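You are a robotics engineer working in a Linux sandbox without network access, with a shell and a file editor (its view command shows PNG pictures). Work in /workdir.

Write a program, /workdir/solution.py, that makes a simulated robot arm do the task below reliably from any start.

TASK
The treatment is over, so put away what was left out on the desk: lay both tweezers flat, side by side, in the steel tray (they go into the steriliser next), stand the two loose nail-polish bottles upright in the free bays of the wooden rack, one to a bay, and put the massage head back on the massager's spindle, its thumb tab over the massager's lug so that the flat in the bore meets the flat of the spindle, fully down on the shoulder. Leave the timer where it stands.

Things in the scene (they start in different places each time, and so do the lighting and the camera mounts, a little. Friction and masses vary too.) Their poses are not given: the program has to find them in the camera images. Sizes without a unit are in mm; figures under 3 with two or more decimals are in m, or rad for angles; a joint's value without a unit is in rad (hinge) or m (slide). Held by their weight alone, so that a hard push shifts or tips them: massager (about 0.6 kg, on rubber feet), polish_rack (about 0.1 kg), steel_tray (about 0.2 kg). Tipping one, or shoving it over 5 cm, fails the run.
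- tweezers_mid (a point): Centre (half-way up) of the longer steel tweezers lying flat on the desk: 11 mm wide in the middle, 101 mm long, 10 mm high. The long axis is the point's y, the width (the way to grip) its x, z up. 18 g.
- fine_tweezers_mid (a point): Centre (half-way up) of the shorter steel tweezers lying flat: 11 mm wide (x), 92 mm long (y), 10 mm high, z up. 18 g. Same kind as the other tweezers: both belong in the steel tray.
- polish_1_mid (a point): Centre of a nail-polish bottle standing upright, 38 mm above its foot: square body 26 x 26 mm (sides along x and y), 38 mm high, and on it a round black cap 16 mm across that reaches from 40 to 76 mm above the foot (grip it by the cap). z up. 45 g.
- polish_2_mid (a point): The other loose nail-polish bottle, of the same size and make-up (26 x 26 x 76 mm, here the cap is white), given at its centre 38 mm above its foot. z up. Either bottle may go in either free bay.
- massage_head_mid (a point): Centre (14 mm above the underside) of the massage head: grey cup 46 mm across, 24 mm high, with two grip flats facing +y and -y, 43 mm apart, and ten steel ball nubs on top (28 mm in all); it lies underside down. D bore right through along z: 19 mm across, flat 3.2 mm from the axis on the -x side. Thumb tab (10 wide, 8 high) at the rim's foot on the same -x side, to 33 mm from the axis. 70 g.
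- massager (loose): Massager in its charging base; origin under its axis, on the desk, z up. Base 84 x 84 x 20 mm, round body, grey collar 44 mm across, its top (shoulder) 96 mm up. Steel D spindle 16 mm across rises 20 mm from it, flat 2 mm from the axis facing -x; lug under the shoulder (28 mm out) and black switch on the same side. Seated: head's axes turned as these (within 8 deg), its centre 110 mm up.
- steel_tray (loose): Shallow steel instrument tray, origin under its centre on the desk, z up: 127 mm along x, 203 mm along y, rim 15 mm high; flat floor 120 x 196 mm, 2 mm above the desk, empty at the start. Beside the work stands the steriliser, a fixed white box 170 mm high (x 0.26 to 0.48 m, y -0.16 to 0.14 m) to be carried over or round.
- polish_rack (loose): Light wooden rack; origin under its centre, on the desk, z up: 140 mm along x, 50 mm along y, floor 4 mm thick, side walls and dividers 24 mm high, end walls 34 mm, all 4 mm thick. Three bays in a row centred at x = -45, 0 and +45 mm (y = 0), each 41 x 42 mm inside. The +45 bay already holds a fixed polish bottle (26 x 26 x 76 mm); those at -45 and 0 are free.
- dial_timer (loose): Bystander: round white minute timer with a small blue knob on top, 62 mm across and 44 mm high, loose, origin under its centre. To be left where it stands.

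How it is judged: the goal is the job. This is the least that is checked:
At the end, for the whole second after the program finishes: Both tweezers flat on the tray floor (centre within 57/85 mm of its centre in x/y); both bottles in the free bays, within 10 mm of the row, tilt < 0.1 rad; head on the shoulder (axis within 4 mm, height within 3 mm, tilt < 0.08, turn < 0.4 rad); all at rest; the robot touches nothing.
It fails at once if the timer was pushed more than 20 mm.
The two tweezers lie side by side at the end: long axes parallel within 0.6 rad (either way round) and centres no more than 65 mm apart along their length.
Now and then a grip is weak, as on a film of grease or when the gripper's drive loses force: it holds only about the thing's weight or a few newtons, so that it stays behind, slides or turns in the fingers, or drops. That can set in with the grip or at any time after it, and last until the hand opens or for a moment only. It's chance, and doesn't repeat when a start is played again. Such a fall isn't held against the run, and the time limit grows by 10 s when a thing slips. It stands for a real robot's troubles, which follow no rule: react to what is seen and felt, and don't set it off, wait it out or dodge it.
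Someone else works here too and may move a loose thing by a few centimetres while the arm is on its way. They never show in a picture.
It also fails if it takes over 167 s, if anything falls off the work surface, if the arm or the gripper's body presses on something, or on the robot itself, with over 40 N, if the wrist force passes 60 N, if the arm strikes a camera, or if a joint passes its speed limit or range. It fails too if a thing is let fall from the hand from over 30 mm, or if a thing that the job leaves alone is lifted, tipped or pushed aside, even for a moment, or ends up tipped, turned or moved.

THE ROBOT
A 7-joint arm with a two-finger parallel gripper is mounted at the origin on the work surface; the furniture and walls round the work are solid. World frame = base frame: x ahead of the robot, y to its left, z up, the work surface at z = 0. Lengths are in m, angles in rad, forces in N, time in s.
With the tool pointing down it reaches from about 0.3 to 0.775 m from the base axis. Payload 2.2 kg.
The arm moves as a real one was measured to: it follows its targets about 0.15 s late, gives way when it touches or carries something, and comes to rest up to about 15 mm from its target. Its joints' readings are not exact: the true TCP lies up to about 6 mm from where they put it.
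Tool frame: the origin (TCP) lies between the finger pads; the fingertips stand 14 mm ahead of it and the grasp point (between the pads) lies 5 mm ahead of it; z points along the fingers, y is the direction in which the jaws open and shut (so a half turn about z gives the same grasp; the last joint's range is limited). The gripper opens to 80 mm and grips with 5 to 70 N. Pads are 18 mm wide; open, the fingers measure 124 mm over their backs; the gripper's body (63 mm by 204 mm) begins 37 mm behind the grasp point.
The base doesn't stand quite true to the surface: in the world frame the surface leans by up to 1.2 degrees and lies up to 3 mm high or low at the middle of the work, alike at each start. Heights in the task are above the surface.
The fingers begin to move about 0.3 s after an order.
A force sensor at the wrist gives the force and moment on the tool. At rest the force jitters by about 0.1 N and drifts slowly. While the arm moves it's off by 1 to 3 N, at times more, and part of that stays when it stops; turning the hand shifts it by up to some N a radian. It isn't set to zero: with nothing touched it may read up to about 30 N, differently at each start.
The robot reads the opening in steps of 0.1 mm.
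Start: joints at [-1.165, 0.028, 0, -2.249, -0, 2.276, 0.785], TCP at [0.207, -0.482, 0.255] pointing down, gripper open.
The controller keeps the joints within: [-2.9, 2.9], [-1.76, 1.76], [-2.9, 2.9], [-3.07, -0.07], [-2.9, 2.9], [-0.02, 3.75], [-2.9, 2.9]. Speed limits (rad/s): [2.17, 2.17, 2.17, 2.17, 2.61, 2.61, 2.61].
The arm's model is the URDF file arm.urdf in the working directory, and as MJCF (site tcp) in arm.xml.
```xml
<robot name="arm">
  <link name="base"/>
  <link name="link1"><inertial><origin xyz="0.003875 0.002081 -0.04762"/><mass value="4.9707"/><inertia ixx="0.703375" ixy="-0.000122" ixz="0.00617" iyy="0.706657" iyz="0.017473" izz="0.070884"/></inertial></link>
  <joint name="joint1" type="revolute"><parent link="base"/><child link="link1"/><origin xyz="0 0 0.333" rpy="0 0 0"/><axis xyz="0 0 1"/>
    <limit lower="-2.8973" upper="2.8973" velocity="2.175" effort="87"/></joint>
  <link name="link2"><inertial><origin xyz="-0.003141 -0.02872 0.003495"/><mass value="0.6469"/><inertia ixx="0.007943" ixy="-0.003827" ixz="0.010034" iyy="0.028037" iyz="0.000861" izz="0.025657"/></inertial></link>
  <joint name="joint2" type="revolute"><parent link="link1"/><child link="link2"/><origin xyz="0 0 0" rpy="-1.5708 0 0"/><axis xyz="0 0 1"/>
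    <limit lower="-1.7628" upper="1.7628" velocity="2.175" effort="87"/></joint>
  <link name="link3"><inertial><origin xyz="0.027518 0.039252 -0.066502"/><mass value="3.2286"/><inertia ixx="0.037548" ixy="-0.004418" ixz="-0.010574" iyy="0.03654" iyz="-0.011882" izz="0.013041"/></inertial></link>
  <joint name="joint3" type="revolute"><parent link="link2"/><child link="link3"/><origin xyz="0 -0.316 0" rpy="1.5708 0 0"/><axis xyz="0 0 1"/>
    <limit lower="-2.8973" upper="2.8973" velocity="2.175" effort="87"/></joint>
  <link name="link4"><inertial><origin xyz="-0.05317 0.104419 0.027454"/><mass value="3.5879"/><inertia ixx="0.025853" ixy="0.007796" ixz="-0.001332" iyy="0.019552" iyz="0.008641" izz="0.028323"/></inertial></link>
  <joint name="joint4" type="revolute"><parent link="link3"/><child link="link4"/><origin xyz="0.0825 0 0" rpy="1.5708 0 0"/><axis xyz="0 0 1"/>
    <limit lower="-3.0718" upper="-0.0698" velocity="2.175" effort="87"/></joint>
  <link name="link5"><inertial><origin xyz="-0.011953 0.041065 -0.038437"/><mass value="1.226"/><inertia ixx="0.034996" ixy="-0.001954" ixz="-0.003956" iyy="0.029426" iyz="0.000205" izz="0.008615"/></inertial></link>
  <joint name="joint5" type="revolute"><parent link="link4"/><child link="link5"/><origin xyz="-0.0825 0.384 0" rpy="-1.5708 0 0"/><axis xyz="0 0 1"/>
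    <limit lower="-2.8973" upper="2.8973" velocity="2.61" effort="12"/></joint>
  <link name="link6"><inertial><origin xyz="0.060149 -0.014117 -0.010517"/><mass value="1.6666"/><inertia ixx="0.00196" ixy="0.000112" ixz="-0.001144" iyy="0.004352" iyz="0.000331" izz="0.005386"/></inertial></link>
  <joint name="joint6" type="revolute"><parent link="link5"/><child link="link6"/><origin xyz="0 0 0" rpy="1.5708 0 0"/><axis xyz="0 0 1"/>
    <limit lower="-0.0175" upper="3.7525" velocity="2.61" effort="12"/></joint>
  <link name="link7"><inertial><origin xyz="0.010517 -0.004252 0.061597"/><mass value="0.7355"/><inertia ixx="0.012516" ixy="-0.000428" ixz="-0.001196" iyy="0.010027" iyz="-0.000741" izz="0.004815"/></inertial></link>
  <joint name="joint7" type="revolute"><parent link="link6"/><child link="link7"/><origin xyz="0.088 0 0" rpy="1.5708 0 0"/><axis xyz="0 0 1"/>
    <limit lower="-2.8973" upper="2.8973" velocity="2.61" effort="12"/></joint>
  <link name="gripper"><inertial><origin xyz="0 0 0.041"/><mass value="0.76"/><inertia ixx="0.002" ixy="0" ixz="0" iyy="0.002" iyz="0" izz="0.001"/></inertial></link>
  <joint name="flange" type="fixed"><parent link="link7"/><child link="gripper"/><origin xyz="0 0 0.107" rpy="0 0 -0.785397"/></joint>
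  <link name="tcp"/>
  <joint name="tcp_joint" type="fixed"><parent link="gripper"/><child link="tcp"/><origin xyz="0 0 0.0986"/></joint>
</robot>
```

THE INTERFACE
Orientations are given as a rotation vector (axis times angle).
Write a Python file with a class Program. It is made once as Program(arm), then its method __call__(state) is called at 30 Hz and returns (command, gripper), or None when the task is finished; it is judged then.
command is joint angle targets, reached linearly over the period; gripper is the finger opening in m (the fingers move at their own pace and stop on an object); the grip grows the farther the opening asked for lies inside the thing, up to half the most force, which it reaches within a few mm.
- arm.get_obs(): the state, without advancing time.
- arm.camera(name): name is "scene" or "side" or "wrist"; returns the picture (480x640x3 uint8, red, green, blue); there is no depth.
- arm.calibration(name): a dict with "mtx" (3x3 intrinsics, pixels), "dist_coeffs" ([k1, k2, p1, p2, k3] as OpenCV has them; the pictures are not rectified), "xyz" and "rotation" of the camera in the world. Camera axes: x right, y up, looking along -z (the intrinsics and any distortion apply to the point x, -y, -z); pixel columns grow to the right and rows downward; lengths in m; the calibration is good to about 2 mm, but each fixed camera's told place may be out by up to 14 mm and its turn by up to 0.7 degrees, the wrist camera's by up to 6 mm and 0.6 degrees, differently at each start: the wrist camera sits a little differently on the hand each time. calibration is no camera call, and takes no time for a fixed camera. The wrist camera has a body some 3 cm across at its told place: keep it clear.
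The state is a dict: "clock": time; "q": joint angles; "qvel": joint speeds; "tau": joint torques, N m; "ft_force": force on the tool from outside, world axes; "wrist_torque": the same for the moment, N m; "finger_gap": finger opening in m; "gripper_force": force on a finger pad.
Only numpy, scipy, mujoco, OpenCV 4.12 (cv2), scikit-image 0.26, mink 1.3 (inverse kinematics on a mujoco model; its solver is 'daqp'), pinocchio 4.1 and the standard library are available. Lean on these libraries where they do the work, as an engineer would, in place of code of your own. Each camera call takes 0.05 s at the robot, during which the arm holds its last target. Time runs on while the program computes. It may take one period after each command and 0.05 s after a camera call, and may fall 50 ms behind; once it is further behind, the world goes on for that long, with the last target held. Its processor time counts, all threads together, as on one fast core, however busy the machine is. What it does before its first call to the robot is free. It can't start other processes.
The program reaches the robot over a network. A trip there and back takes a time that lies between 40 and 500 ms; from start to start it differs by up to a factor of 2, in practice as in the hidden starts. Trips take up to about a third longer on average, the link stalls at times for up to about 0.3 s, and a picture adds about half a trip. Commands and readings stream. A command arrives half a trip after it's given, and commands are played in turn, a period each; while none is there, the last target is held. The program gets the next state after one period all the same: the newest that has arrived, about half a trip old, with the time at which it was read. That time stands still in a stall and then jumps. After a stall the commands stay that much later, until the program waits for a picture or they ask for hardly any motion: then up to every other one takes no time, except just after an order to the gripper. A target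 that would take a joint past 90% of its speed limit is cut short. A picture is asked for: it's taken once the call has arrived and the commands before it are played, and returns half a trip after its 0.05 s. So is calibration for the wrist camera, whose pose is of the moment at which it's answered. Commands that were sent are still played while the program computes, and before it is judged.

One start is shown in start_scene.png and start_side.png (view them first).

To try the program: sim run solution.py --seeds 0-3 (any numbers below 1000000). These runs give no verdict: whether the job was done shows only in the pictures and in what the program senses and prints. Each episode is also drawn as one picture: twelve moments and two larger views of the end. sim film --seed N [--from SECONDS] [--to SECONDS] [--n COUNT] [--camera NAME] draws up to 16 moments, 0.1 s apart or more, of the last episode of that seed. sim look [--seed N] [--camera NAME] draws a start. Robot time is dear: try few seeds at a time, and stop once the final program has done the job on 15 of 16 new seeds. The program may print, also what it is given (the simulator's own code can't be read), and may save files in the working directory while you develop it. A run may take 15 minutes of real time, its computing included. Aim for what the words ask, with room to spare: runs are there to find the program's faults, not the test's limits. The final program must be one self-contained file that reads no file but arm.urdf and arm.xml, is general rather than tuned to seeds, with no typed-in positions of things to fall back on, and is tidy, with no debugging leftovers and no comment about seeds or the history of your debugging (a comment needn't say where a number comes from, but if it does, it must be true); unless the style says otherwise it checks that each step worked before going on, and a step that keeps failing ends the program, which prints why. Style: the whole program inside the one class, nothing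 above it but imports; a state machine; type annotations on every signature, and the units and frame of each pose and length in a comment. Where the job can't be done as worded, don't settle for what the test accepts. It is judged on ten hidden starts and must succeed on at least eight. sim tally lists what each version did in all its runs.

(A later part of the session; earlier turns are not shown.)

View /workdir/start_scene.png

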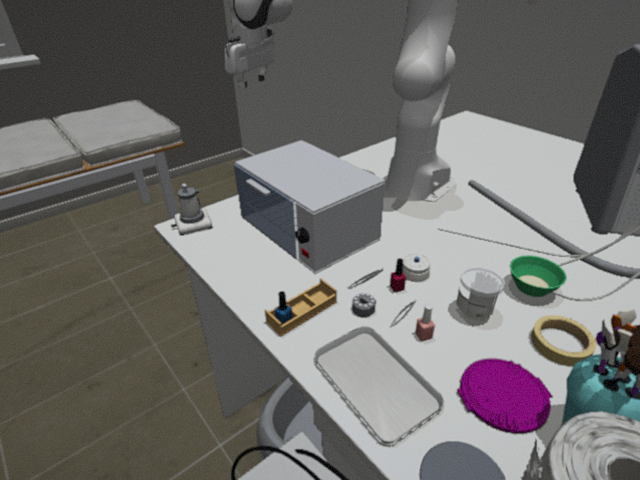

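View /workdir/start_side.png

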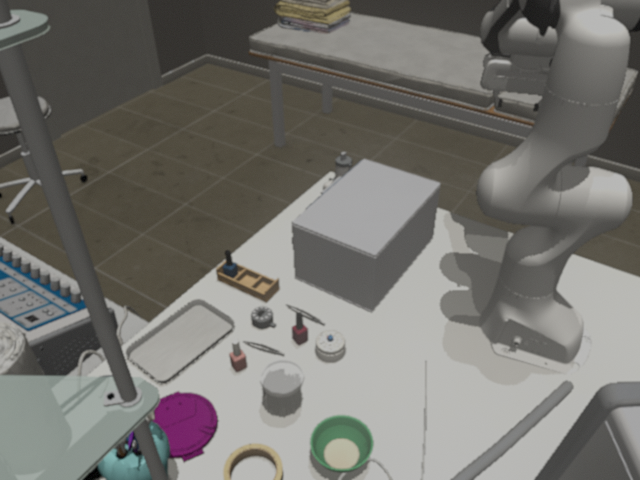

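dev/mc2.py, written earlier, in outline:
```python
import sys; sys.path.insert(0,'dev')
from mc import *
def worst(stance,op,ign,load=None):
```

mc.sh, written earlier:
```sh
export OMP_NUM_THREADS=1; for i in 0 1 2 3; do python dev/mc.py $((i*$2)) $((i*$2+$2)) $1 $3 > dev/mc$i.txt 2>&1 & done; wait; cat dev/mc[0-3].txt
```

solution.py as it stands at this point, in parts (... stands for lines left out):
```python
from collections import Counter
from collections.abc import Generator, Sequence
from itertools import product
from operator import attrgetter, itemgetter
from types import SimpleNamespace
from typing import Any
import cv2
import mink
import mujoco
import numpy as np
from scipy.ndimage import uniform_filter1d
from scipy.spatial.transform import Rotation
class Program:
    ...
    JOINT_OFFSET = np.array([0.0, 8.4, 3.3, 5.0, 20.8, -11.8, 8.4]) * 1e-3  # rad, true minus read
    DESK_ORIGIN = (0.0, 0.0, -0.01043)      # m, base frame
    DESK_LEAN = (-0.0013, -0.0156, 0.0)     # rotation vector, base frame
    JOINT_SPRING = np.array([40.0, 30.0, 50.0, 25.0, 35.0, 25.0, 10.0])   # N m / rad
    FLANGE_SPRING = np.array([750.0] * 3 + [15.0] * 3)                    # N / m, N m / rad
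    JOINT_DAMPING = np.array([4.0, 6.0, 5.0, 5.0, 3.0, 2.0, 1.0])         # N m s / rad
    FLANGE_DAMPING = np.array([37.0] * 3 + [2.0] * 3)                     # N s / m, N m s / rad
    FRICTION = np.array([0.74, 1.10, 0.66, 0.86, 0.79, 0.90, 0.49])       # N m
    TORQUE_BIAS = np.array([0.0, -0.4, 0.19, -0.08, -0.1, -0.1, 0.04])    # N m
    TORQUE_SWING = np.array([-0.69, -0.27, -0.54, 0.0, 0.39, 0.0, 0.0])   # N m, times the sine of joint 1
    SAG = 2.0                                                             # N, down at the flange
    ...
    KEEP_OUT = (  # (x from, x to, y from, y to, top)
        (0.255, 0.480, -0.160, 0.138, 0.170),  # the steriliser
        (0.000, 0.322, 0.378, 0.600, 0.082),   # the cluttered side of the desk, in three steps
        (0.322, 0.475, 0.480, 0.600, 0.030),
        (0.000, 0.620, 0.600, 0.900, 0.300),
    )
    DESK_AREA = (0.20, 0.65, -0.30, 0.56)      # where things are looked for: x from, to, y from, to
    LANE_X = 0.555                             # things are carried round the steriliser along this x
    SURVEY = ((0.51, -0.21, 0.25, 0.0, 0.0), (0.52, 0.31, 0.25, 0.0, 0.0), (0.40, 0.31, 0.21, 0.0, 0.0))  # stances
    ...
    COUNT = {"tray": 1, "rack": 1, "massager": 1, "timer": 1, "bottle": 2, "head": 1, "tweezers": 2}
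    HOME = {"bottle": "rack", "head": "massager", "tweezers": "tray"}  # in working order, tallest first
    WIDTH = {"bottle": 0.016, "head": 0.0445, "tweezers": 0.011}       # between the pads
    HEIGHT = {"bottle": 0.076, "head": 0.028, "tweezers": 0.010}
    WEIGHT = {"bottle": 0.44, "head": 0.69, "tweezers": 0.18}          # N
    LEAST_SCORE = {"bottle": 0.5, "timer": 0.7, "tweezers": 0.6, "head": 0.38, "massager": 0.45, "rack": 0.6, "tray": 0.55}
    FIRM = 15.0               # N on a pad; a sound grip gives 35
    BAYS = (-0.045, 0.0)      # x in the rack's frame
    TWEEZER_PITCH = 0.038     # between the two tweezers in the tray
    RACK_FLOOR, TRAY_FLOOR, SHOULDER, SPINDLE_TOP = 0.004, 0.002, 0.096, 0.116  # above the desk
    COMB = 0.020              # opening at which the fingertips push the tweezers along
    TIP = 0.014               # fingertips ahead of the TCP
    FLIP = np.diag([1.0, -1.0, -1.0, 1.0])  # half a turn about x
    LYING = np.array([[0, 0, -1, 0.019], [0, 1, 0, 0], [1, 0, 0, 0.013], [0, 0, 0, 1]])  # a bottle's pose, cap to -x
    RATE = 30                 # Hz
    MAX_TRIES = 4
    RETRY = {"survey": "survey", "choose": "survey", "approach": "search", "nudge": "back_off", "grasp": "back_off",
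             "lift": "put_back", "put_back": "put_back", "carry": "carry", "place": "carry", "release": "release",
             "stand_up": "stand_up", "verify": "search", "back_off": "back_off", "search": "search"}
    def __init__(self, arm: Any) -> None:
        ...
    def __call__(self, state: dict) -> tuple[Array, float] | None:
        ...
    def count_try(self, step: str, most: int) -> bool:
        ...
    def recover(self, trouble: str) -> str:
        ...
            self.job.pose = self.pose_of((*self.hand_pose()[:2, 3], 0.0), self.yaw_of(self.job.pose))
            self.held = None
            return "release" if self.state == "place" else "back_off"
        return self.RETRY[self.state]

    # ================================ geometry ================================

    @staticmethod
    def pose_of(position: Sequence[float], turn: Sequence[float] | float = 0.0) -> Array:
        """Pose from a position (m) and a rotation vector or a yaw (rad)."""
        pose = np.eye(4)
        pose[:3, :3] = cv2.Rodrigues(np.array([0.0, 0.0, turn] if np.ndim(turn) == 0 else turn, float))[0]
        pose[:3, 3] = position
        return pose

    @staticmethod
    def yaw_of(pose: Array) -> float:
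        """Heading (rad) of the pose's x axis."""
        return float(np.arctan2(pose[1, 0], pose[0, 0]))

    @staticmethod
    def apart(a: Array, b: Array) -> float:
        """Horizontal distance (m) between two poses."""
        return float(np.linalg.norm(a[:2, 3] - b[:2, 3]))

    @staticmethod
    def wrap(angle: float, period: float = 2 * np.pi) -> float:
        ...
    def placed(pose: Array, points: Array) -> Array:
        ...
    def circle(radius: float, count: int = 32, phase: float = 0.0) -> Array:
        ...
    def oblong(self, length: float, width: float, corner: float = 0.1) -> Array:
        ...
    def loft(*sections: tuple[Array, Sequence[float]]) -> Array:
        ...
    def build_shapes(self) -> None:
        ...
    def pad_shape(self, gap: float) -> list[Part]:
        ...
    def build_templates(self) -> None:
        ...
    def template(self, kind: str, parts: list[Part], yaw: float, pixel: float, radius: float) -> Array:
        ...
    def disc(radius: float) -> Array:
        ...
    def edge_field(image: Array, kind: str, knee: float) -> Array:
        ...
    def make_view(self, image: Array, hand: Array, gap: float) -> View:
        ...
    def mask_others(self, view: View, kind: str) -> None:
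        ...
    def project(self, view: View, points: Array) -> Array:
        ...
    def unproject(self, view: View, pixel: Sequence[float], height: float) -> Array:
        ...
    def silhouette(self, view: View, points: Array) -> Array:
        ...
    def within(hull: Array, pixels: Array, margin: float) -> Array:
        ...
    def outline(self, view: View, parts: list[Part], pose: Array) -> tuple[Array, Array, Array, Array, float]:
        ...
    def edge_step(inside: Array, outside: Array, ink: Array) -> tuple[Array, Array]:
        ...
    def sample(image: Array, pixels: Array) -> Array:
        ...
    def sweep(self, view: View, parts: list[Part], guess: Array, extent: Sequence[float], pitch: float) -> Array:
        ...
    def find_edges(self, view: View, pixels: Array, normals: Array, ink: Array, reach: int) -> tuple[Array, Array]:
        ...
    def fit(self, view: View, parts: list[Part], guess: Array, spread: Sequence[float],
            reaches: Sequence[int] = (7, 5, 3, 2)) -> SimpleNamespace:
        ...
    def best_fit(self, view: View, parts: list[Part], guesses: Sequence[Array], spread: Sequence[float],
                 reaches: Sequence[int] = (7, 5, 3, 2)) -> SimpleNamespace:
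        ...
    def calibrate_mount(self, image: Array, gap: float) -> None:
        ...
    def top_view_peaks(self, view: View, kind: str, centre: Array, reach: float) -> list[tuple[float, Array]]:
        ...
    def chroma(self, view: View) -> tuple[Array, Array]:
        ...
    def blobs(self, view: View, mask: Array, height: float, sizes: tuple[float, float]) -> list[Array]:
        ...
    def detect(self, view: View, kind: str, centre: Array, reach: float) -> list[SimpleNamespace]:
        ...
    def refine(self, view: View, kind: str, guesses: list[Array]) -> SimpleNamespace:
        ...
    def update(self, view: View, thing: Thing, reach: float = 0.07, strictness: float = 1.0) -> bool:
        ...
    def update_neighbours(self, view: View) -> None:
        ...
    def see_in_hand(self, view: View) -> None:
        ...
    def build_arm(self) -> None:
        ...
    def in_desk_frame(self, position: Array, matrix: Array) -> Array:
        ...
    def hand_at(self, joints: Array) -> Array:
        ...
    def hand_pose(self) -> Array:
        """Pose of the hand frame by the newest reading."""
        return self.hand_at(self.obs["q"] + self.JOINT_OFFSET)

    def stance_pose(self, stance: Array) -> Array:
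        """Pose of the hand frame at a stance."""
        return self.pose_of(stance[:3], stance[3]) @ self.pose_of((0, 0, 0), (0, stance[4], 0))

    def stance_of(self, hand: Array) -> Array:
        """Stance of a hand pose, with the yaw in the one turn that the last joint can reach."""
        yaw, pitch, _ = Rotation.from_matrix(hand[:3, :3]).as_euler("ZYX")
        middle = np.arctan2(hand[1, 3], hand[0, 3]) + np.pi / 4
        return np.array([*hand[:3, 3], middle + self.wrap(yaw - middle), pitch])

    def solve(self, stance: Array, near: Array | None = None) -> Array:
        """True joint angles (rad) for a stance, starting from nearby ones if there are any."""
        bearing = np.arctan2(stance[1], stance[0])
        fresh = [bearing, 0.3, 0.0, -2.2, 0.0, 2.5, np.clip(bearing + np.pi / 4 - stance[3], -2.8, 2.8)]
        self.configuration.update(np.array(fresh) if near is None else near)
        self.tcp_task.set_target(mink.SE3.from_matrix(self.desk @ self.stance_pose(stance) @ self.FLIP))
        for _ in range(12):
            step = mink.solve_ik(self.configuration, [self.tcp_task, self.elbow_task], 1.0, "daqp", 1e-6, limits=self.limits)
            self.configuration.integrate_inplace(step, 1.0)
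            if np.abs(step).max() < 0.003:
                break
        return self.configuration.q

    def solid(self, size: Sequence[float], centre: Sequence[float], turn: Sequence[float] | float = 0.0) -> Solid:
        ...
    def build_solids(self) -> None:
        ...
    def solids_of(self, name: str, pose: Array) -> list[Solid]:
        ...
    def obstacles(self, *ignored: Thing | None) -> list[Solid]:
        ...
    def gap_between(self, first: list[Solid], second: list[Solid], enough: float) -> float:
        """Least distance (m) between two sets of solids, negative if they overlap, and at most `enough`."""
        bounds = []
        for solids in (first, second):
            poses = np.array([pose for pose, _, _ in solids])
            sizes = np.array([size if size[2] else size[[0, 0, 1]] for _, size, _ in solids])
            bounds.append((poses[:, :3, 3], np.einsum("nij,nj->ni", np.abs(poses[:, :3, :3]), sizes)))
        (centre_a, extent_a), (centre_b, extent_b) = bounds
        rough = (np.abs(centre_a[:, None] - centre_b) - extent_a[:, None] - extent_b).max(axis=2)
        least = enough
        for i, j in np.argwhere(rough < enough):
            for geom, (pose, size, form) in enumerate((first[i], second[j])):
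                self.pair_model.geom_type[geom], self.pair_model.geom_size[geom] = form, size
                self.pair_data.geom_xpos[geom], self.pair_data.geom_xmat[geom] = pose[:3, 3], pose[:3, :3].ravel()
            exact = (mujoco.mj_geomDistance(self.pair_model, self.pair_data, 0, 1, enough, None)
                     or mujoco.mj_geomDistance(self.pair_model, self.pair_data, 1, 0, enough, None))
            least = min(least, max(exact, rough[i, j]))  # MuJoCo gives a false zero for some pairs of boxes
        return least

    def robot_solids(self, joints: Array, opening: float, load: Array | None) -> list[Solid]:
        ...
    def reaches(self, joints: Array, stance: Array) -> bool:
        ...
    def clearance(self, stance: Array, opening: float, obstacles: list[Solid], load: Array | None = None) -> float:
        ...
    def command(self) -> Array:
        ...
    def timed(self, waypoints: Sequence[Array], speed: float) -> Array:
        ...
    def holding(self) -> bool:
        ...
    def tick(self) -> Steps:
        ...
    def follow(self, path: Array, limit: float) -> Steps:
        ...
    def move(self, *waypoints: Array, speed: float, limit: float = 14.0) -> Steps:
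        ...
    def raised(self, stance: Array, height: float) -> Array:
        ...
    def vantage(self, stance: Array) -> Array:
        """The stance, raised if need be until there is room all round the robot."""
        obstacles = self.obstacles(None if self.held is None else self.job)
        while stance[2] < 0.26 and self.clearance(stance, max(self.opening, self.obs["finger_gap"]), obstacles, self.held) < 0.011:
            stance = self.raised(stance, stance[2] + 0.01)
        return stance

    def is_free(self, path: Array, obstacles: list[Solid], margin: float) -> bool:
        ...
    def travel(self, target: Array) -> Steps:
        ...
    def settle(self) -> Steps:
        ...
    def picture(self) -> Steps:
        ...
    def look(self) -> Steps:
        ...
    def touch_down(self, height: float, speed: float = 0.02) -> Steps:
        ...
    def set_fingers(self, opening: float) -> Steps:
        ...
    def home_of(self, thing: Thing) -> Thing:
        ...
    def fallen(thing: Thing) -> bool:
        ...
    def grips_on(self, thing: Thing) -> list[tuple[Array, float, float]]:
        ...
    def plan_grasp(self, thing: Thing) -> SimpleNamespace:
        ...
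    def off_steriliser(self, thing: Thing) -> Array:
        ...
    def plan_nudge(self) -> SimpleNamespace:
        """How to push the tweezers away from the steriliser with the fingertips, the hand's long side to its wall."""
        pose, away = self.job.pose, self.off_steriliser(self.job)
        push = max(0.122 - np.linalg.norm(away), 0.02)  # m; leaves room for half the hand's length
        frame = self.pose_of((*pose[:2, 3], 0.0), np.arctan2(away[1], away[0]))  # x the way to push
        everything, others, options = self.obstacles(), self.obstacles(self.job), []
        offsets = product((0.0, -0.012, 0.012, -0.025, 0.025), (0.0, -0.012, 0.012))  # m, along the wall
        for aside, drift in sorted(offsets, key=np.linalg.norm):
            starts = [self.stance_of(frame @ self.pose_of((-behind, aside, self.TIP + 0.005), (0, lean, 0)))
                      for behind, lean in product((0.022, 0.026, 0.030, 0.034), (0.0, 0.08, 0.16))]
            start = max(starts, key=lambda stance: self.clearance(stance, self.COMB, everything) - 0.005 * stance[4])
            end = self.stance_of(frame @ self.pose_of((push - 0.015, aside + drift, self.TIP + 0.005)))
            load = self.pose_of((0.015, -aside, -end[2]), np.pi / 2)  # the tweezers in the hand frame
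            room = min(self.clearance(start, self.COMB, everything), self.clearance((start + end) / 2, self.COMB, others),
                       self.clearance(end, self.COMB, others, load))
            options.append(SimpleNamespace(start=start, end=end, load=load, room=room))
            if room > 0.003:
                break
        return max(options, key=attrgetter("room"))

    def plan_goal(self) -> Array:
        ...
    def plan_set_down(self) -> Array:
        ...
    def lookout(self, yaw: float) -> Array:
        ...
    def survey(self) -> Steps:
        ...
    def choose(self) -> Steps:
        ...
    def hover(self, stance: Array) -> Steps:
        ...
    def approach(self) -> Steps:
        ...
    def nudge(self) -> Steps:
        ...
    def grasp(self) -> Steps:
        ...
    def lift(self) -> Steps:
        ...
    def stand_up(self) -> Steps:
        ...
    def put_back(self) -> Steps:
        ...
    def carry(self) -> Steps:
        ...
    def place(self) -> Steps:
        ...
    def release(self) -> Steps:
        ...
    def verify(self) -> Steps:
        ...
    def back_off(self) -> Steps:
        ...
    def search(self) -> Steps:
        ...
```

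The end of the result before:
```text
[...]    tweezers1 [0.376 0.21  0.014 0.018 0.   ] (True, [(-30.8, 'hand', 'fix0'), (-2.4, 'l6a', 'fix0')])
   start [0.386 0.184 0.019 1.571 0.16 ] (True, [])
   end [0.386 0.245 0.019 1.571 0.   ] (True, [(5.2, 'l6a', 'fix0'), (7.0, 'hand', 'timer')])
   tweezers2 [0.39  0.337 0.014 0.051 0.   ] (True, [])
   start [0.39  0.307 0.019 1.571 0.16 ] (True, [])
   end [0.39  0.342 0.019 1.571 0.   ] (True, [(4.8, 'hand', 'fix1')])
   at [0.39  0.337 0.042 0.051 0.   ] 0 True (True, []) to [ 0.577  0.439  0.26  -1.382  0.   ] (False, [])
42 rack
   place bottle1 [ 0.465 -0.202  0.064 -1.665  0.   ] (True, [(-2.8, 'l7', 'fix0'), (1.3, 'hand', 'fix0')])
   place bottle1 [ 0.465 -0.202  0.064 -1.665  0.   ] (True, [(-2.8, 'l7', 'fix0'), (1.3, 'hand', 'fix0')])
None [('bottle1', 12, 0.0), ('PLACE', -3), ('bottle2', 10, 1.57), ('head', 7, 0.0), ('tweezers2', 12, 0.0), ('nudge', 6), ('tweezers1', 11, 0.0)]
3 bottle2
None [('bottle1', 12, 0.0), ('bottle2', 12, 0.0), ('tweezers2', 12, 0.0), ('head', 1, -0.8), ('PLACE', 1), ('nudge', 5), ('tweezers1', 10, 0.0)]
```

```bash
cd /workdir && cat > dev/t8.py <<'E'
import sys; sys.argv=['x','1']; sys.path.insert(0,'dev')
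from mc2 import *
layout(np.random.default_rng(132),1); episode()
st,tg=P.stance,P.tgt
path=P.timed([P.raised(st,.25),P.raised(tg,.25),tg],.3); j=P.joints
ob=P.obstacles()
for s in path[2::4]:
    j=P.solve(s,j); print(s,j,P.reaches(j,s),round(P.gap_between(P.robot_solids(j,.06,None),ob,.03),4),worst(s,.06,[]))
E
OMP_NUM_THREADS=1 python dev/t8.py
```

```text
[ 0.51  -0.217  0.137 -1.467  0.   ] [-0.404  0.312 -0.    -2.227  0.009  2.554  1.841] True 0.0151 (True, [])
[ 0.51  -0.217  0.146 -1.467  0.   ] [-0.404  0.292  0.    -2.227  0.009  2.534  1.841] True 0.0294 (True, [])
[ 0.51  -0.217  0.17  -1.467  0.   ] [-0.405  0.243  0.    -2.223  0.008  2.481  1.842] True 0.03 (True, [])
[ 0.51  -0.216  0.205 -1.467  0.   ] [-0.403  0.175 -0.    -2.212  0.007  2.402  1.844] True 0.03 (True, [])
[ 0.508 -0.204  0.233 -1.463  0.   ] [-0.385  0.111 -0.    -2.214  0.006  2.34   1.858] True 0.03 (True, [])
[ 0.505 -0.179  0.247 -1.453  0.   ] [-0.343  0.055  0.    -2.246  0.005  2.316  1.892] True 0.03 (True, [])
[ 0.5   -0.142  0.25  -1.439  0.   ] [-0.278  0.007 -0.    -2.299  0.004  2.322  1.944] True 0.03 (True, [])
[ 0.495 -0.102  0.25  -1.424  0.   ] [-0.205 -0.032 -0.    -2.349  0.003  2.332  2.003] True 0.03 (True, [])
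[ 0.49  -0.062  0.25  -1.409  0.   ] [-0.127 -0.065 -0.    -2.388  0.001  2.339  2.067] True 0.03 (True, [])
[ 0.485 -0.023  0.25  -1.395  0.   ] [-0.046 -0.088 -0.    -2.416 -0.001  2.343  2.134] True 0.03 (True, [])
[ 0.48   0.017  0.25  -1.38   0.   ] [ 0.037 -0.103 -0.    -2.434 -0.003  2.346  2.204] True 0.03 (True, [])
[ 0.474  0.057  0.25  -1.365  0.   ] [ 0.121 -0.109 -0.    -2.44  -0.004  2.347  2.275] True 0.03 (True, [])
[ 0.469  0.096  0.25  -1.35   0.   ] [ 0.206 -0.105  0.    -2.436 -0.006  2.346  2.346] True 0.03 (True, [])
[ 0.464  0.136  0.25  -1.335  0.   ] [ 0.29  -0.091  0.    -2.42  -0.008  2.344  2.416] True 0.03 (True, [])
[ 0.459  0.176  0.25  -1.32   0.   ] [ 0.371 -0.068  0.    -2.394 -0.01   2.34   2.483] True 0.03 (True, [])
[ 0.454  0.215  0.249 -1.306  0.   ] [ 0.448 -0.037  0.    -2.358 -0.011  2.335  2.547] True 0.03 (True, [])
[ 0.45   0.246  0.241 -1.294  0.   ] [ 0.507  0.007  0.    -2.329 -0.012  2.349  2.595] True 0.03 (True, [])
[ 0.448  0.263  0.219 -1.288  0.   ] [ 0.538  0.066 -0.    -2.323 -0.014  2.401  2.621] True 0.03 (True, [])
[ 0.447  0.268  0.184 -1.286  0.   ] [ 0.545  0.139  0.    -2.335 -0.015  2.486  2.628] True 0.03 (True, [])
[ 0.447  0.268  0.152 -1.286  0.   ] [ 0.544  0.207  0.    -2.342 -0.017  2.562  2.629] True 0.03 (True, [])
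[ 0.447  0.268  0.135 -1.286  0.   ] [ 0.543  0.246 -0.    -2.343 -0.018  2.602  2.63 ] True 0.03 (True, [])
[ 0.447  0.268  0.131 -1.286  0.   ] [ 0.543  0.256 -0.    -2.343 -0.018  2.611  2.63 ] True 0.03 (True, [])
```

```bash
cd /workdir && cat > dev/t8.py <<'E'
import sys; sys.argv=['x','1']; sys.path.insert(0,'dev')
from mc2 import *
import mujoco
from scipy.optimize import minimize
print(mujoco.__version__)
layout(np.random.default_rng(132),1); episode()
st,tg=P.stance,P.tgt
path=P.timed([P.raised(st,.25),P.raised(tg,.25),tg],.3); j=P.joints
ob=P.obstacles()
for s in path[:9]:
    j=P.solve(s,j); R=P.robot_solids(j,.06,None)
    print(s[2],[(names[i],k,round(P.gap_between([r],[o],.03)*1000,1)) for i,r in enumerate(R) for k,o in enumerate(ob) if P.gap_between([r],[o],.03)<.03])
r=np.random.default_rng(0); m,d=P.pair_model,P.pair_data
for tol,it in ((1e-6,35),(1e-5,50),(1e-4,100),(1e-8,200)):
  m.opt.ccd_tolerance=tol; m.opt.ccd_iterations=it; z=0;n=0; z2=0
  r=np.random.default_rng(0)
  for k in range(20000):
    A=P.solid((63,204,67),(r.uniform(-200,200),r.uniform(-300,300),r.uniform(50,250)),r.uniform(-3,3)); B=P.solid((225,298,170),(0,0,85))
    A=(A[0]@P.pose_of((0,0,0),r.normal(size=3)*1e-5),)+A[1:]
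    for g,(pose,size,form) in enumerate((A,B)):
        m.geom_type[g],m.geom_size[g]=form,size; d.geom_xpos[g],d.geom_xmat[g]=pose[:3,3],pose[:3,:3].ravel()
    a=mujoco.mj_geomDistance(m,d,0,1,.03,None); b=mujoco.mj_geomDistance(m,d,1,0,.03,None)
    n+=0<max(a,b)<.03; z+=a==0; z2+=a==0 and b==0
  print(tol,it,n,z,z2)
E
OMP_NUM_THREADS=1 python dev/t8.py
```

```text
3.10.0
0.13600000000000015 [('hand', 0, 28.3)]
0.13618181818181832 [('hand', 0, 28.3)]
0.13672727272727286 [('hand', 0, 28.3)]
0.13781818181818195 [('hand', 0, 28.3)]
0.13963636363636378 [('hand', 0, 28.3)]
0.14236363636363653 [('hand', 0, 28.6)]
0.14600000000000016 [('hand', 0, 29.4)]
0.1505454545454547 []
0.1560000000000002 []
1e-06 35 3989 394 394
1e-05 50 3988 395 395
0.0001 100 3970 410 409
1e-08 200 3989 394 394
```

```bash
cd /workdir && cat > dev/t8.py <<'E'
import sys; sys.argv=['x','1']; sys.path.insert(0,'dev')
from mc2 import *
import mujoco
m,d=P.pair_model,P.pair_data
def dist(A,B,mx=.03):
    for g,(pose,size,form) in enumerate((A,B)):
        m.geom_type[g],m.geom_size[g]=form,size; d.geom_xpos[g],d.geom_xmat[g]=pose[:3,3],pose[:3,:3].ravel()
    return mujoco.mj_geomDistance(m,d,0,1,mx,None)
for eps in (0,1e-7,1e-5,1e-4,1e-3,3e-3):
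  r=np.random.default_rng(0); n=z=w=0
  for k in range(8000):
    A=P.solid((63,204,67),(r.uniform(-200,200),r.uniform(-300,300),r.uniform(50,250)),r.uniform(-3,3)); B=P.solid((225,298,170),(0,0,85))
    ref=np.median([dist((A[0]@P.pose_of((0,0,0),r.normal(size=3)*3e-3),)+A[1:],B) for _ in range(5)])
    a=dist((A[0]@P.pose_of((0,0,0),np.array([1,.7,0])*eps),)+A[1:],B)
    if .002<ref<.029: n+=1; z+=a==0; w+=abs(a-ref)>.0015
  print(eps,n,z,w)
E
OMP_NUM_THREADS=1 python dev/t8.py
```

```text
0 1599 189 189
1e-07 1599 173 173
1e-05 1599 153 153
0.0001 1599 148 148
0.001 1599 179 179
0.003 1599 138 138
```

```bash
cd /workdir && cat > dev/t8.py <<'E'
import sys; sys.argv=['x','1']; sys.path.insert(0,'dev')
from mc2 import *
import mujoco
m,d=P.pair_model,P.pair_data
def dist(A,B,mx=.03):
    for g,(pose,size,form) in enumerate((A,B)):
        m.geom_type[g],m.geom_size[g]=form,size; d.geom_xpos[g],d.geom_xmat[g]=pose[:3,3],pose[:3,:3].ravel()
    return mujoco.mj_geomDistance(m,d,0,1,mx,None)
r=np.random.default_rng(0); n=0; z=np.zeros(6)
for k in range(8000):
    A=P.solid((63,204,67),(r.uniform(-200,200),r.uniform(-300,300),r.uniform(50,250)),r.uniform(-3,3)); B=P.solid((225,298,170),(0,0,85))
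    a=dist(A,B)
    if a==0:
        n+=1; z+=[dist((P.pose_of((1e-5,2e-5,3e-5))@A[0],)+A[1:],B)==0, dist(A,B,.05)==0, dist(A,B,1)==0,dist(B,A)==0,0,0]
        m.opt.disableflags|=mujoco.mjtDisableBit.mjDSBL_NATIVECCD; b=dist(A,B); z[4]+=b==0; m.opt.disableflags=0
        if n<8: print(A[0][:3,3],dist(A,B,1),b)
print(n,z)
E
OMP_NUM_THREADS=1 python dev/t8.py
```

```text
[-0.008 -0.161  0.21 ] 0.0 0.006876115743661579
[-0.096 -0.155  0.228] 0.0 0.024123664131835962
[-0.175  0.136  0.068] 0.0 0.010963429976180633
[0.13  0.108 0.217] 0.0 0.013888747285814157
[-0.119  0.263  0.069] 0.0 0.011212955096591232
[0.151 0.061 0.208] 0.0 0.004408929391676392
[-0.156 -0.122  0.152] 0.0 0.010357384623359285
163 [ 20. 163. 163. 163.   0.   0.]
```

```bash
cd /workdir && python - <<'E'
s=open('solution.py').read()
def rep(a,b,n=1):
    global s
    assert s.count(a)==n,(a,s.count(a)); s=s.replace(a,b)
rep('''            exact = (mujoco.mj_geomDistance(self.pair_model, self.pair_data, 0, 1, enough, None)
                     or mujoco.mj_geomDistance(self.pair_model, self.pair_data, 1, 0, enough, None))
            least = min(least, max(exact, rough[i, j]))  # MuJoCo gives a false zero for some pairs of boxes
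''','''            for _ in range(5):  # MuJoCo gives a false zero for some pairs of boxes; a tiny shift cures it
                if exact := mujoco.mj_geomDistance(self.pair_model, self.pair_data, 0, 1, enough, None):
                    break
                self.pair_data.geom_xpos[0] += (1e-5, 2e-5, 3e-5)
            least = min(least, max(exact, rough[i, j]))
''')
rep('''        """The stance, raised if need be until there is room all round the robot."""
        obstacles = self.obstacles(None if self.held is None else self.job)
''','''        """The stance, turned if need be into the last joint's range and raised until there is room all round."""
        obstacles, middle = self.obstacles(None if self.held is None else self.job), self.mid_yaw(stance)
        stance = np.array([*stance[:3], np.clip(stance[3], middle - 2.7, middle + 2.7), stance[4]])
''')
rep('''    def stance_of(self, hand: Array) -> Array:''','''    @staticmethod
    def mid_yaw(position: Array) -> float:
        """The hand's yaw (rad) at a position (m, desk frame) when the last joint is in the middle of its range."""
        return float(np.arctan2(position[1], position[0]) + np.pi / 4)

    def stance_of(self, hand: Array) -> Array:''')
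rep('''        middle = np.arctan2(hand[1, 3], hand[0, 3]) + np.pi / 4
''','''        middle = self.mid_yaw(hand[:3, 3])
''')
rep('''        bearing = np.arctan2(stance[1], stance[0])
        fresh = [bearing, 0.3, 0.0, -2.2, 0.0, 2.5, np.clip(bearing + np.pi / 4 - stance[3], -2.8, 2.8)]
''','''        middle = self.mid_yaw(stance)
        fresh = [middle - np.pi / 4, 0.3, 0.0, -2.2, 0.0, 2.5, np.clip(middle - stance[3], -2.8, 2.8)]
''')
rep('''(0.022, 0.026, 0.030, 0.034), (0.0, 0.08, 0.16))]''','''(0.022, 0.026, 0.030, 0.034), (0.0, 0.08, 0.16, 0.3))]''')
rep('''            start = max(starts, key=lambda stance: self.clearance(stance, self.COMB, everything) - 0.005 * stance[4])''',
'''            start = max(starts, key=lambda s: min(self.clearance(s, self.COMB, everything), 0.008) - 0.005 * s[4])''')
open('solution.py','w').write(s)
E
bash dev/mc.sh 1 50; echo; bash dev/mc.sh 2 12 v
```

```text
3 bottle2 None 1.6 [('bottle1', 12, 0.0), ('bottle2', 12, 0.0), ('tweezers2', 12, 0.0), ('head', 1, -0.8), ('PLACE', 1), ('nudge', 5), ('tweezers1', 10, 0.0)]
42 rack None 1.6 [('bottle1', 12, 0.0), ('PLACE', -3), ('bottle2', 10, 1.57), ('head', 7, 0.0), ('tweezers2', 12, 0.0), ('nudge', 6), ('tweezers1', 11, 0.0)]
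{'tight': np.int64(1), 'round': 19, 'n': 50, 'bad': 0, 'tightplace': 2}
62 tweezers1 tweezers1: there is no room to grip it 1.6 [('bottle1', 12, 0.0), ('bottle2', 10, -1.57), ('head', 9, 0.0), ('tweezers2', 12, 0.0)]
71 rack None 1.6 [('bottle1', 12, 0.0), ('bottle2', 12, 0.0), ('PLACE', 0), ('head', 4, 0.0), ('tweezers2', 10, 0.0), ('nudge', 5), ('tweezers1', 10, 0.0)]
92 head None 1.9 [('bottle1', 12, 0.0), ('bottle2', 11, -1.57), ('nudge', 4), ('tweezers1', 10, 0.0), ('head', 2, 0.0), ('tweezers2', 12, 0.0)]
{'tight': np.int64(2), 'round': 21, 'n': 50, 'bad': 1, 'tightplace': 1}
114 tweezers1 tweezers1: there is no room to grip it 1.6 [('bottle1', 12, 0.0), ('bottle2', 12, 0.0), ('head', 7, 0.0), ('tweezers2', 12, 0.0)]
142 tweezers1 tweezers1: there is no room to grip it 1.6 [('bottle1', 12, 0.0), ('bottle2', 12, -1.57), ('head', 5, 0.0), ('tweezers2', 12, 0.0)]
{'tight': np.int64(1), 'round': 10, 'n': 50, 'bad': 2}
{'tight': np.int64(5), 'round': 21, 'n': 50, 'bad': 0}

0 [ 0.428  0.256 -0.692] None 1.9 [('bottle2', 12, 0.0), ('head', 3, 0.8), ('bottle1', 12, 0.0), ('lean', (0.0)), ('set', [0.62, 0.11, 0.02, 2.45, 0.0], 0.45), ('bottle1', 12, 0.0), ('lean', (-0.78)), ('set', [0.59, 0.09, 0.06, 0.85, 0.79], 0.01), ('bottle1', 8, 0.0), ('tweezers2', 10, 0.0), ('nudge', 5), ('tweezers1', 10, 0.0)]
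1 [ 0.382  0.403 -3.042] None 2.3 [('bottle1', 12, 0.0), ('lean', (-0.3)), ('set', [0.62, 0.06, 0.02, 2.44, -0.3], 0.49), ('bottle1', 12, 0.0), ('lean', (-0.78)), ('set', [0.59, 0.04, 0.06, 0.04, 0.79], 0.01), ('bottle1', 12, 0.0), ('bottle2', 11, 0.0), ('head', 7, 0.55), ('tweezers2', 12, 0.0), ('nudge', 5), ('tweezers1', 10, 0.0)]
2 [ 0.57   0.334 -0.95 ] None 3.2 [('bottle1', 12, 0.0), ('lean', (-0.3)), ('set', [0.62, 0.12, 0.02, 2.93, -0.3], 0.37), ('bottle1', 12, 0.0), ('lean', (-0.79)), ('set', [0.59, 0.13, 0.06, -0.95, 0.79], 0.01), ('bottle1', 12, -1.57), ('bottle2', 10, -1.57), ('head', 12, -0.55), ('tweezers2', 12, 0.0), ('nudge', 5), ('tweezers1', 11, 0.0)]
3 [ 0.553  0.094 -1.519] bottle1: there is no room to grip it 1.6 [('bottle2', 12, 0.0), ('tweezers2', 12, 0.0), ('head', 1, -0.8), ('PLACE', 1), ('nudge', 5), ('tweezers1', 10, 0.0)]
4 [0.593 0.266 3.138] bottle1: there is no room to grip it 1.6 [('bottle2', 12, 0.0), ('head', 5, 0.55), ('tweezers2', 12, 0.0), ('nudge', 5), ('tweezers1', 10, 0.0)]
5 [0.34  0.286 2.742] None 2.9 [('bottle1', 7, 0.0), ('lean', (-0.3)), ('set', [0.58, 0.07, 0.02, 2.74, -0.3], 0.46), ('bottle1', 12, 0.0), ('lean', (-0.79)), ('set', [0.59, 0.09, 0.06, 1.14, 0.79], 0.01), ('bottle1', 12, -1.57), ('bottle2', 12, -1.57), ('head', 11, -0.55), ('tweezers2', 12, 0.0), ('nudge', 4), ('tweezers1', 11, 0.0)]
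6 [0.421 0.388 0.411] bottle1: there is no room to grip it 1.6 [('bottle2', 12, 0.0), ('tweezers2', 4, 0.0), ('head', 11, 0.0), ('nudge', 5), ('tweezers1', 9, 0.0)]
7 [ 0.481  0.287 -0.811] None 2.4 [('bottle2', 12, 0.0), ('bottle1', 12, 0.0), ('lean', (0.0)), ('set', [0.61, 0.1, 0.02, 2.33, 0.0], 0.41), ('bottle1', 12, 0.0), ('lean', (-0.78)), ('set', [0.59, 0.08, 0.06, -0.07, 0.79], 0.01), ('bottle1', 12, 0.0), ('head', 5, 0.0), ('tweezers2', 12, 0.0), ('nudge', 5), ('tweezers1', 9, 0.0)]
8 [0.534 0.027 2.825] None 2.6 [('bottle1', 12, 0.0), ('lean', (-0.78)), ('set', [0.59, -0.01, 0.06, -1.06, 0.79], 0.01), ('bottle1', 12, -1.57), ('bottle2', 12, 1.57), ('head', 8, 0.8), ('tweezers2', 12, 0.0), ('nudge', 5), ('tweezers1', 10, 0.0)]
9 [ 0.502  0.141 -2.788] bottle1: there is no room to grip it 1.6 [('bottle2', 12, 0.0), ('head', 11, 0.55), ('tweezers2', 12, 0.0), ('nudge', 6), ('tweezers1', 11, 0.0)]
10 [0.558 0.36  2.132] None 2.5 [('bottle1', 5, 0.0), ('lean', (-0.3)), ('set', [0.61, 0.1, 0.02, 2.13, -0.3], 0.29), ('bottle1', 12, 0.0), ('lean', (-0.79)), ('set', [0.59, 0.08, 0.06, -0.27, 0.79], 0.01), ('bottle1', 12, 0.0), ('bottle2', 10, -1.57), ('head', 10, -0.55), ('tweezers2', 12, 0.0), ('nudge', 5), ('tweezers1', 10, 0.0)]
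11 [ 0.512  0.337 -1.378] bottle1: there is no room to grip it 1.6 [('bottle2', 12, 0.0), ('head', 8, -0.55), ('tweezers2', 12, 0.0), ('nudge', 5), ('tweezers1', 10, 0.0)]
{'tight': np.int64(1), 'round': 10, 'lowest': 0.036, 'n': 12, 'bad': 5, 'tightplace': 1}
12 [0.375 0.356 0.127] bottle1: there is no room to grip it 1.6 [('bottle2', 12, 0.0), ('head', 6, -0.8), ('tweezers2', 6, -0.2), ('nudge', 5), ('tweezers1', 11, 0.0)]
13 [ 0.423  0.17  -0.264] tweezers1: there is no room to grip it 1.7 [('bottle2', 12, 0.0), ('head', 9, -0.55), ('tweezers2', 12, 0.0)]
14 [ 0.536  0.407 -1.512] bottle1: there is no room to grip it 1.7 [('bottle2', 12, 0.0), ('head', 8, 0.0), ('tweezers2', 12, -0.2), ('nudge', 4), ('tweezers1', 10, 0.0)]
15 [ 0.346  0.276 -2.411] bottle1: there is no room to grip it 1.6 [('bottle2', 12, 0.0), ('head', 4, 0.0), ('tweezers2', 10, 0.2)]
16 [ 0.539  0.367 -2.097] None 2.8 [('bottle1', 12, 0.0), ('lean', (-0.3)), ('set', [0.62, 0.11, 0.02, 2.59, -0.3], 0.39), ('bottle1', 12, 0.0), ('lean', (-0.78)), ('set', [0.59, 0.13, 0.06, -0.56, 0.79], 0.01), ('bottle1', 12, 0.0), ('bottle2', 10, 0.0), ('head', 6, 0.0), ('tweezers2', 12, 0.0), ('nudge', 5), ('tweezers1', 10, 0.0)]
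17 [0.576 0.155 1.952] None 2.7 [('bottle1', 12, 0.0), ('lean', (-0.78)), ('set', [0.59, 0.13, 0.06, -0.45, 0.79], 0.01), ('bottle1', 12, 0.0), ('bottle2', 10, -1.57), ('head', 8, -0.55), ('tweezers2', 12, 0.0), ('nudge', 4), ('tweezers1', 10, 0.0)]
18 [0.359 0.288 2.085] None 2.6 [('bottle2', 12, 0.0), ('bottle1', 12, 0.0), ('lean', (-0.3)), ('set', [0.58, 0.07, 0.02, 2.89, -0.3], 0.43), ('bottle1', 12, 0.0), ('lean', (-0.79)), ('set', [0.59, 0.08, 0.06, -1.0, 0.79], 0.01), ('bottle1', 12, -1.57), ('head', 10, 0.0), ('tweezers2', 12, 0.0), ('nudge', 5), ('tweezers1', 10, 0.0)]
19 [0.374 0.374 3.134] tweezers2: there is no room to grip it 1.6 [('bottle2', 12, 0.0), ('head', 7, 0.0), ('nudge', 4), ('tweezers1', 10, 0.0)]
20 [ 0.579 -0.102  0.909] bottle1: there is no room to grip it 1.6 [('bottle2', 12, 0.0), ('head', 8, 0.0), ('tweezers2', 12, 0.0), ('nudge', 5), ('tweezers1', 10, 0.0)]
21 [ 0.424  0.373 -1.96 ] None 2.8 [('bottle1', 5, 0.0), ('lean', (-0.3)), ('set', [0.62, 0.11, 0.02, 2.72, -0.3], 0.43), ('bottle1', 12, 0.0), ('lean', (-0.79)), ('set', [0.59, 0.12, 0.06, -1.16, 0.79], 0.01), ('bottle1', 12, -1.57), ('bottle2', 10, -1.57), ('head', 9, 0.0), ('tweezers2', 12, 0.0), ('nudge', 5), ('tweezers1', 10, 0.0)]
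22 [0.501 0.131 1.409] bottle1: there is no room to grip it 1.6 [('bottle2', 12, 0.0), ('head', 10, 0.0), ('tweezers2', 12, 0.0), ('nudge', 4), ('tweezers1', 9, 0.0)]
23 [ 0.463  0.373 -1.706] bottle1: there is no room to grip it 1.7 [('bottle2', 12, 0.0), ('head', 5, 0.0), ('tweezers2', 12, 0.0), ('nudge', 5), ('tweezers1', 10, 0.0)]
{'tight': np.int64(0), 'round': 3, 'n': 12, 'bad': 8, 'lowest': 0.036}
24 [ 0.545  0.035 -0.945] bottle1: there is no room to grip it 1.6 [('bottle2', 12, 0.0), ('head', 4, 0.0), ('tweezers2', 12, 0.0), ('nudge', 6), ('tweezers1', 10, 0.0)]
25 [ 0.527  0.332 -1.467] bottle1: there is no room to grip it 1.6 [('bottle2', 12, 0.0), ('head', 11, 0.0), ('tweezers2', 12, 0.2), ('nudge', 5), ('tweezers1', 10, 0.0)]
26 [0.501 0.118 1.785] bottle1: there is no room to grip it 1.6 [('bottle2', 12, 0.0), ('head', 6, 0.0), ('tweezers2', 12, 0.0), ('nudge', 6), ('tweezers1', 11, 0.0)]
27 [0.398 0.174 2.918] tweezers1: there is no room to grip it 1.7 [('bottle2', 12, 0.0), ('tweezers2', 3, 0.0), ('head', 12, 0.8)]
28 [ 0.592  0.416 -0.629] None 2.0 [('bottle1', 12, 0.0), ('lean', (-0.3)), ('set', [0.57, 0.11, 0.02, 2.51, -0.3], 0.42), ('bottle1', 12, 0.0), ('lean', (-0.78)), ('set', [0.59, 0.09, 0.06, 0.91, 0.79], 0.01), ('bottle1', 12, 1.57), ('bottle2', 10, -1.57), ('head', 8, -0.8), ('tweezers2', 12, 0.0), ('nudge', 5), ('tweezers1', 9, 0.0)]
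29 [ 0.387  0.162 -3.098] bottle1: there is no room to grip it 1.7 [('bottle2', 12, 0.0), ('head', 9, 0.0), ('tweezers2', 12, 0.0), ('nudge', 0), ('tweezers1', 10, 0.0)]
30 [ 0.555  0.365 -2.31 ] bottle1: there is no room to grip it 1.6 [('bottle2', 12, 0.0), ('head', 4, 0.0), ('tweezers2', 12, -0.2), ('nudge', 5), ('tweezers1', 9, 0.0)]
31 [0.592 0.364 1.396] None 2.4 [('bottle1', 5, 0.0), ('lean', (-0.3)), ('set', [0.61, 0.1, 0.02, 2.2, -0.3], 0.3), ('bottle1', 12, 0.0), ('lean', (-0.78)), ('set', [0.59, 0.08, 0.06, -0.2, 0.79], 0.01), ('bottle1', 12, 0.0), ('bottle2', 12, 1.57), ('head', 7, 0.0), ('tweezers2', 12, 0.0), ('nudge', 5), ('tweezers1', 10, 0.0)]
32 [ 0.352  0.4   -2.114] bottle1: there is no room to grip it 1.6 [('bottle2', 12, 0.0), ('head', 5, 0.0), ('tweezers2', 7, 0.0), ('nudge', 5), ('tweezers1', 10, 0.0)]
33 [ 0.559  0.357 -3.052] None 2.0 [('bottle1', 10, 0.0), ('lean', (-0.3)), ('set', [0.62, 0.1, 0.02, 2.43, -0.3], 0.28), ('bottle1', 12, 0.0), ('lean', (-0.78)), ('set', [0.59, 0.09, 0.06, 0.83, 0.79], 0.01), ('bottle1', 8, 0.0), ('bottle2', 7, -1.57), ('head', 8, 0.0), ('tweezers2', 12, 0.0), ('nudge', 4), ('tweezers1', 11, 0.0)]
34 [ 0.344  0.193 -0.355] bottle1: there is no room to grip it 1.6 [('bottle2', 12, 0.0), ('head', 6, 0.0), ('tweezers2', 12, 0.0), ('nudge', 6), ('tweezers1', 10, 0.0)]
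35 [ 0.505  0.155 -0.94 ] bottle1: there is no room to grip it 1.6 [('bottle2', 12, 0.0), ('head', 11, 0.0), ('tweezers2', 8, 0.0), ('nudge', 4), ('tweezers1', 10, 0.0)]
{'tight': 0, 'round': 2, 'n': 12, 'bad': 9, 'lowest': 0.036}
36 [0.383 0.173 2.986] tweezers1: there is no room to grip it 1.6 [('bottle2', 12, 0.0), ('head', 9, -0.8), ('tweezers2', 12, 0.0)]
37 [ 0.533 -0.131  1.608] bottle1: there is no room to grip it 1.6 [('bottle2', 12, 0.0), ('head', 12, 0.0), ('tweezers2', 12, 0.0), ('nudge', 6), ('tweezers1', 11, 0.0)]
38 [ 0.552  0.115 -0.201] bottle1: there is no room to grip it 1.6 [('bottle2', 12, 0.0), ('head', 5, 0.0), ('tweezers2', 12, 0.0), ('nudge', 5), ('tweezers1', 10, 0.0)]
39 [0.463 0.235 1.305] bottle1: there is no room to grip it 1.6 [('bottle2', 12, 0.0), ('head', 8, -0.55), ('tweezers2', 12, 0.2), ('nudge', 5), ('tweezers1', 10, 0.0)]
40 [ 0.41   0.263 -3.064] None 1.9 [('bottle1', 8, 0.0), ('lean', (-0.3)), ('set', [0.62, 0.1, 0.02, 2.42, -0.3], 0.42), ('bottle1', 12, 0.0), ('lean', (-0.79)), ('set', [0.59, 0.09, 0.06, 0.82, 0.79], 0.01), ('bottle1', 9, 0.0), ('bottle2', 10, -1.57), ('head', 7, 0.0), ('tweezers2', 12, 0.0), ('nudge', 5), ('tweezers1', 10, 0.0)]
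41 [ 0.378  0.3   -0.039] tweezers2: there is no room to grip it 1.6 [('bottle2', 12, 0.0), ('head', 9, 0.0), ('nudge', 6), ('tweezers1', 5, -0.2)]
42 [0.592 0.036 2.326] None 2.4 [('bottle1', 12, 0.0), ('lean', (-0.78)), ('set', [0.59, -0.01, 0.06, -0.07, 0.79], 0.01), ('bottle1', 12, 0.0), ('bottle2', 10, 1.57), ('head', 7, 0.0), ('tweezers2', 12, 0.0), ('nudge', 6), ('tweezers1', 11, 0.0)]
43 [0.359 0.181 0.52 ] bottle1: there is no room to grip it 1.6 [('bottle2', 12, 0.0), ('head', 9, 0.0), ('tweezers2', 12, 0.0), ('nudge', 3), ('tweezers1', 10, 0.0)]
44 [ 0.577  0.04  -1.317] bottle1: there is no room to grip it 1.6 [('bottle2', 12, 0.0), ('head', 11, 0.0), ('tweezers2', 12, 0.0), ('nudge', 5), ('tweezers1', 9, 0.0)]
45 [0.372 0.416 2.251] None 2.3 [('bottle1', 12, 0.0), ('lean', (-0.3)), ('set', [0.61, 0.1, 0.02, 2.25, -0.3], 0.44), ('bottle1', 12, 0.0), ('lean', (-0.78)), ('set', [0.59, 0.04, 0.06, 0.65, 0.79], 0.05), ('bottle1', 12, 0.0), ('bottle2', 12, 0.0), ('head', 10, 0.0), ('tweezers2', 12, 0.2), ('nudge', 6), ('tweezers1', 10, 0.0)]
46 [0.592 0.056 2.358] None 1.9 [('bottle1', 12, 0.0), ('lean', (-0.78)), ('set', [0.59, 0.04, 0.06, 0.76, 0.79], 0.01), ('bottle1', 12, 0.0), ('bottle2', 12, 0.0), ('head', 9, 0.0), ('tweezers2', 12, 0.0), ('nudge', 5), ('tweezers1', 9, 0.0)]
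47 [0.585 0.411 0.099] None 2.7 [('bottle1', 12, 0.0), ('lean', (-0.3)), ('set', [0.62, 0.11, 0.02, 2.5, -0.3], 0.38), ('bottle1', 12, 0.0), ('lean', (-0.79)), ('set', [0.59, 0.09, 0.06, 0.9, 0.79], 0.01), ('bottle1', 12, -1.57), ('bottle2', 7, -1.57), ('head', 9, 0.0), ('tweezers2', 12, 0.0), ('nudge', 5), ('tweezers1', 10, 0.0)]
{'tight': np.int64(0), 'round': 2, 'n': 12, 'bad': 7, 'lowest': 0.036}
```

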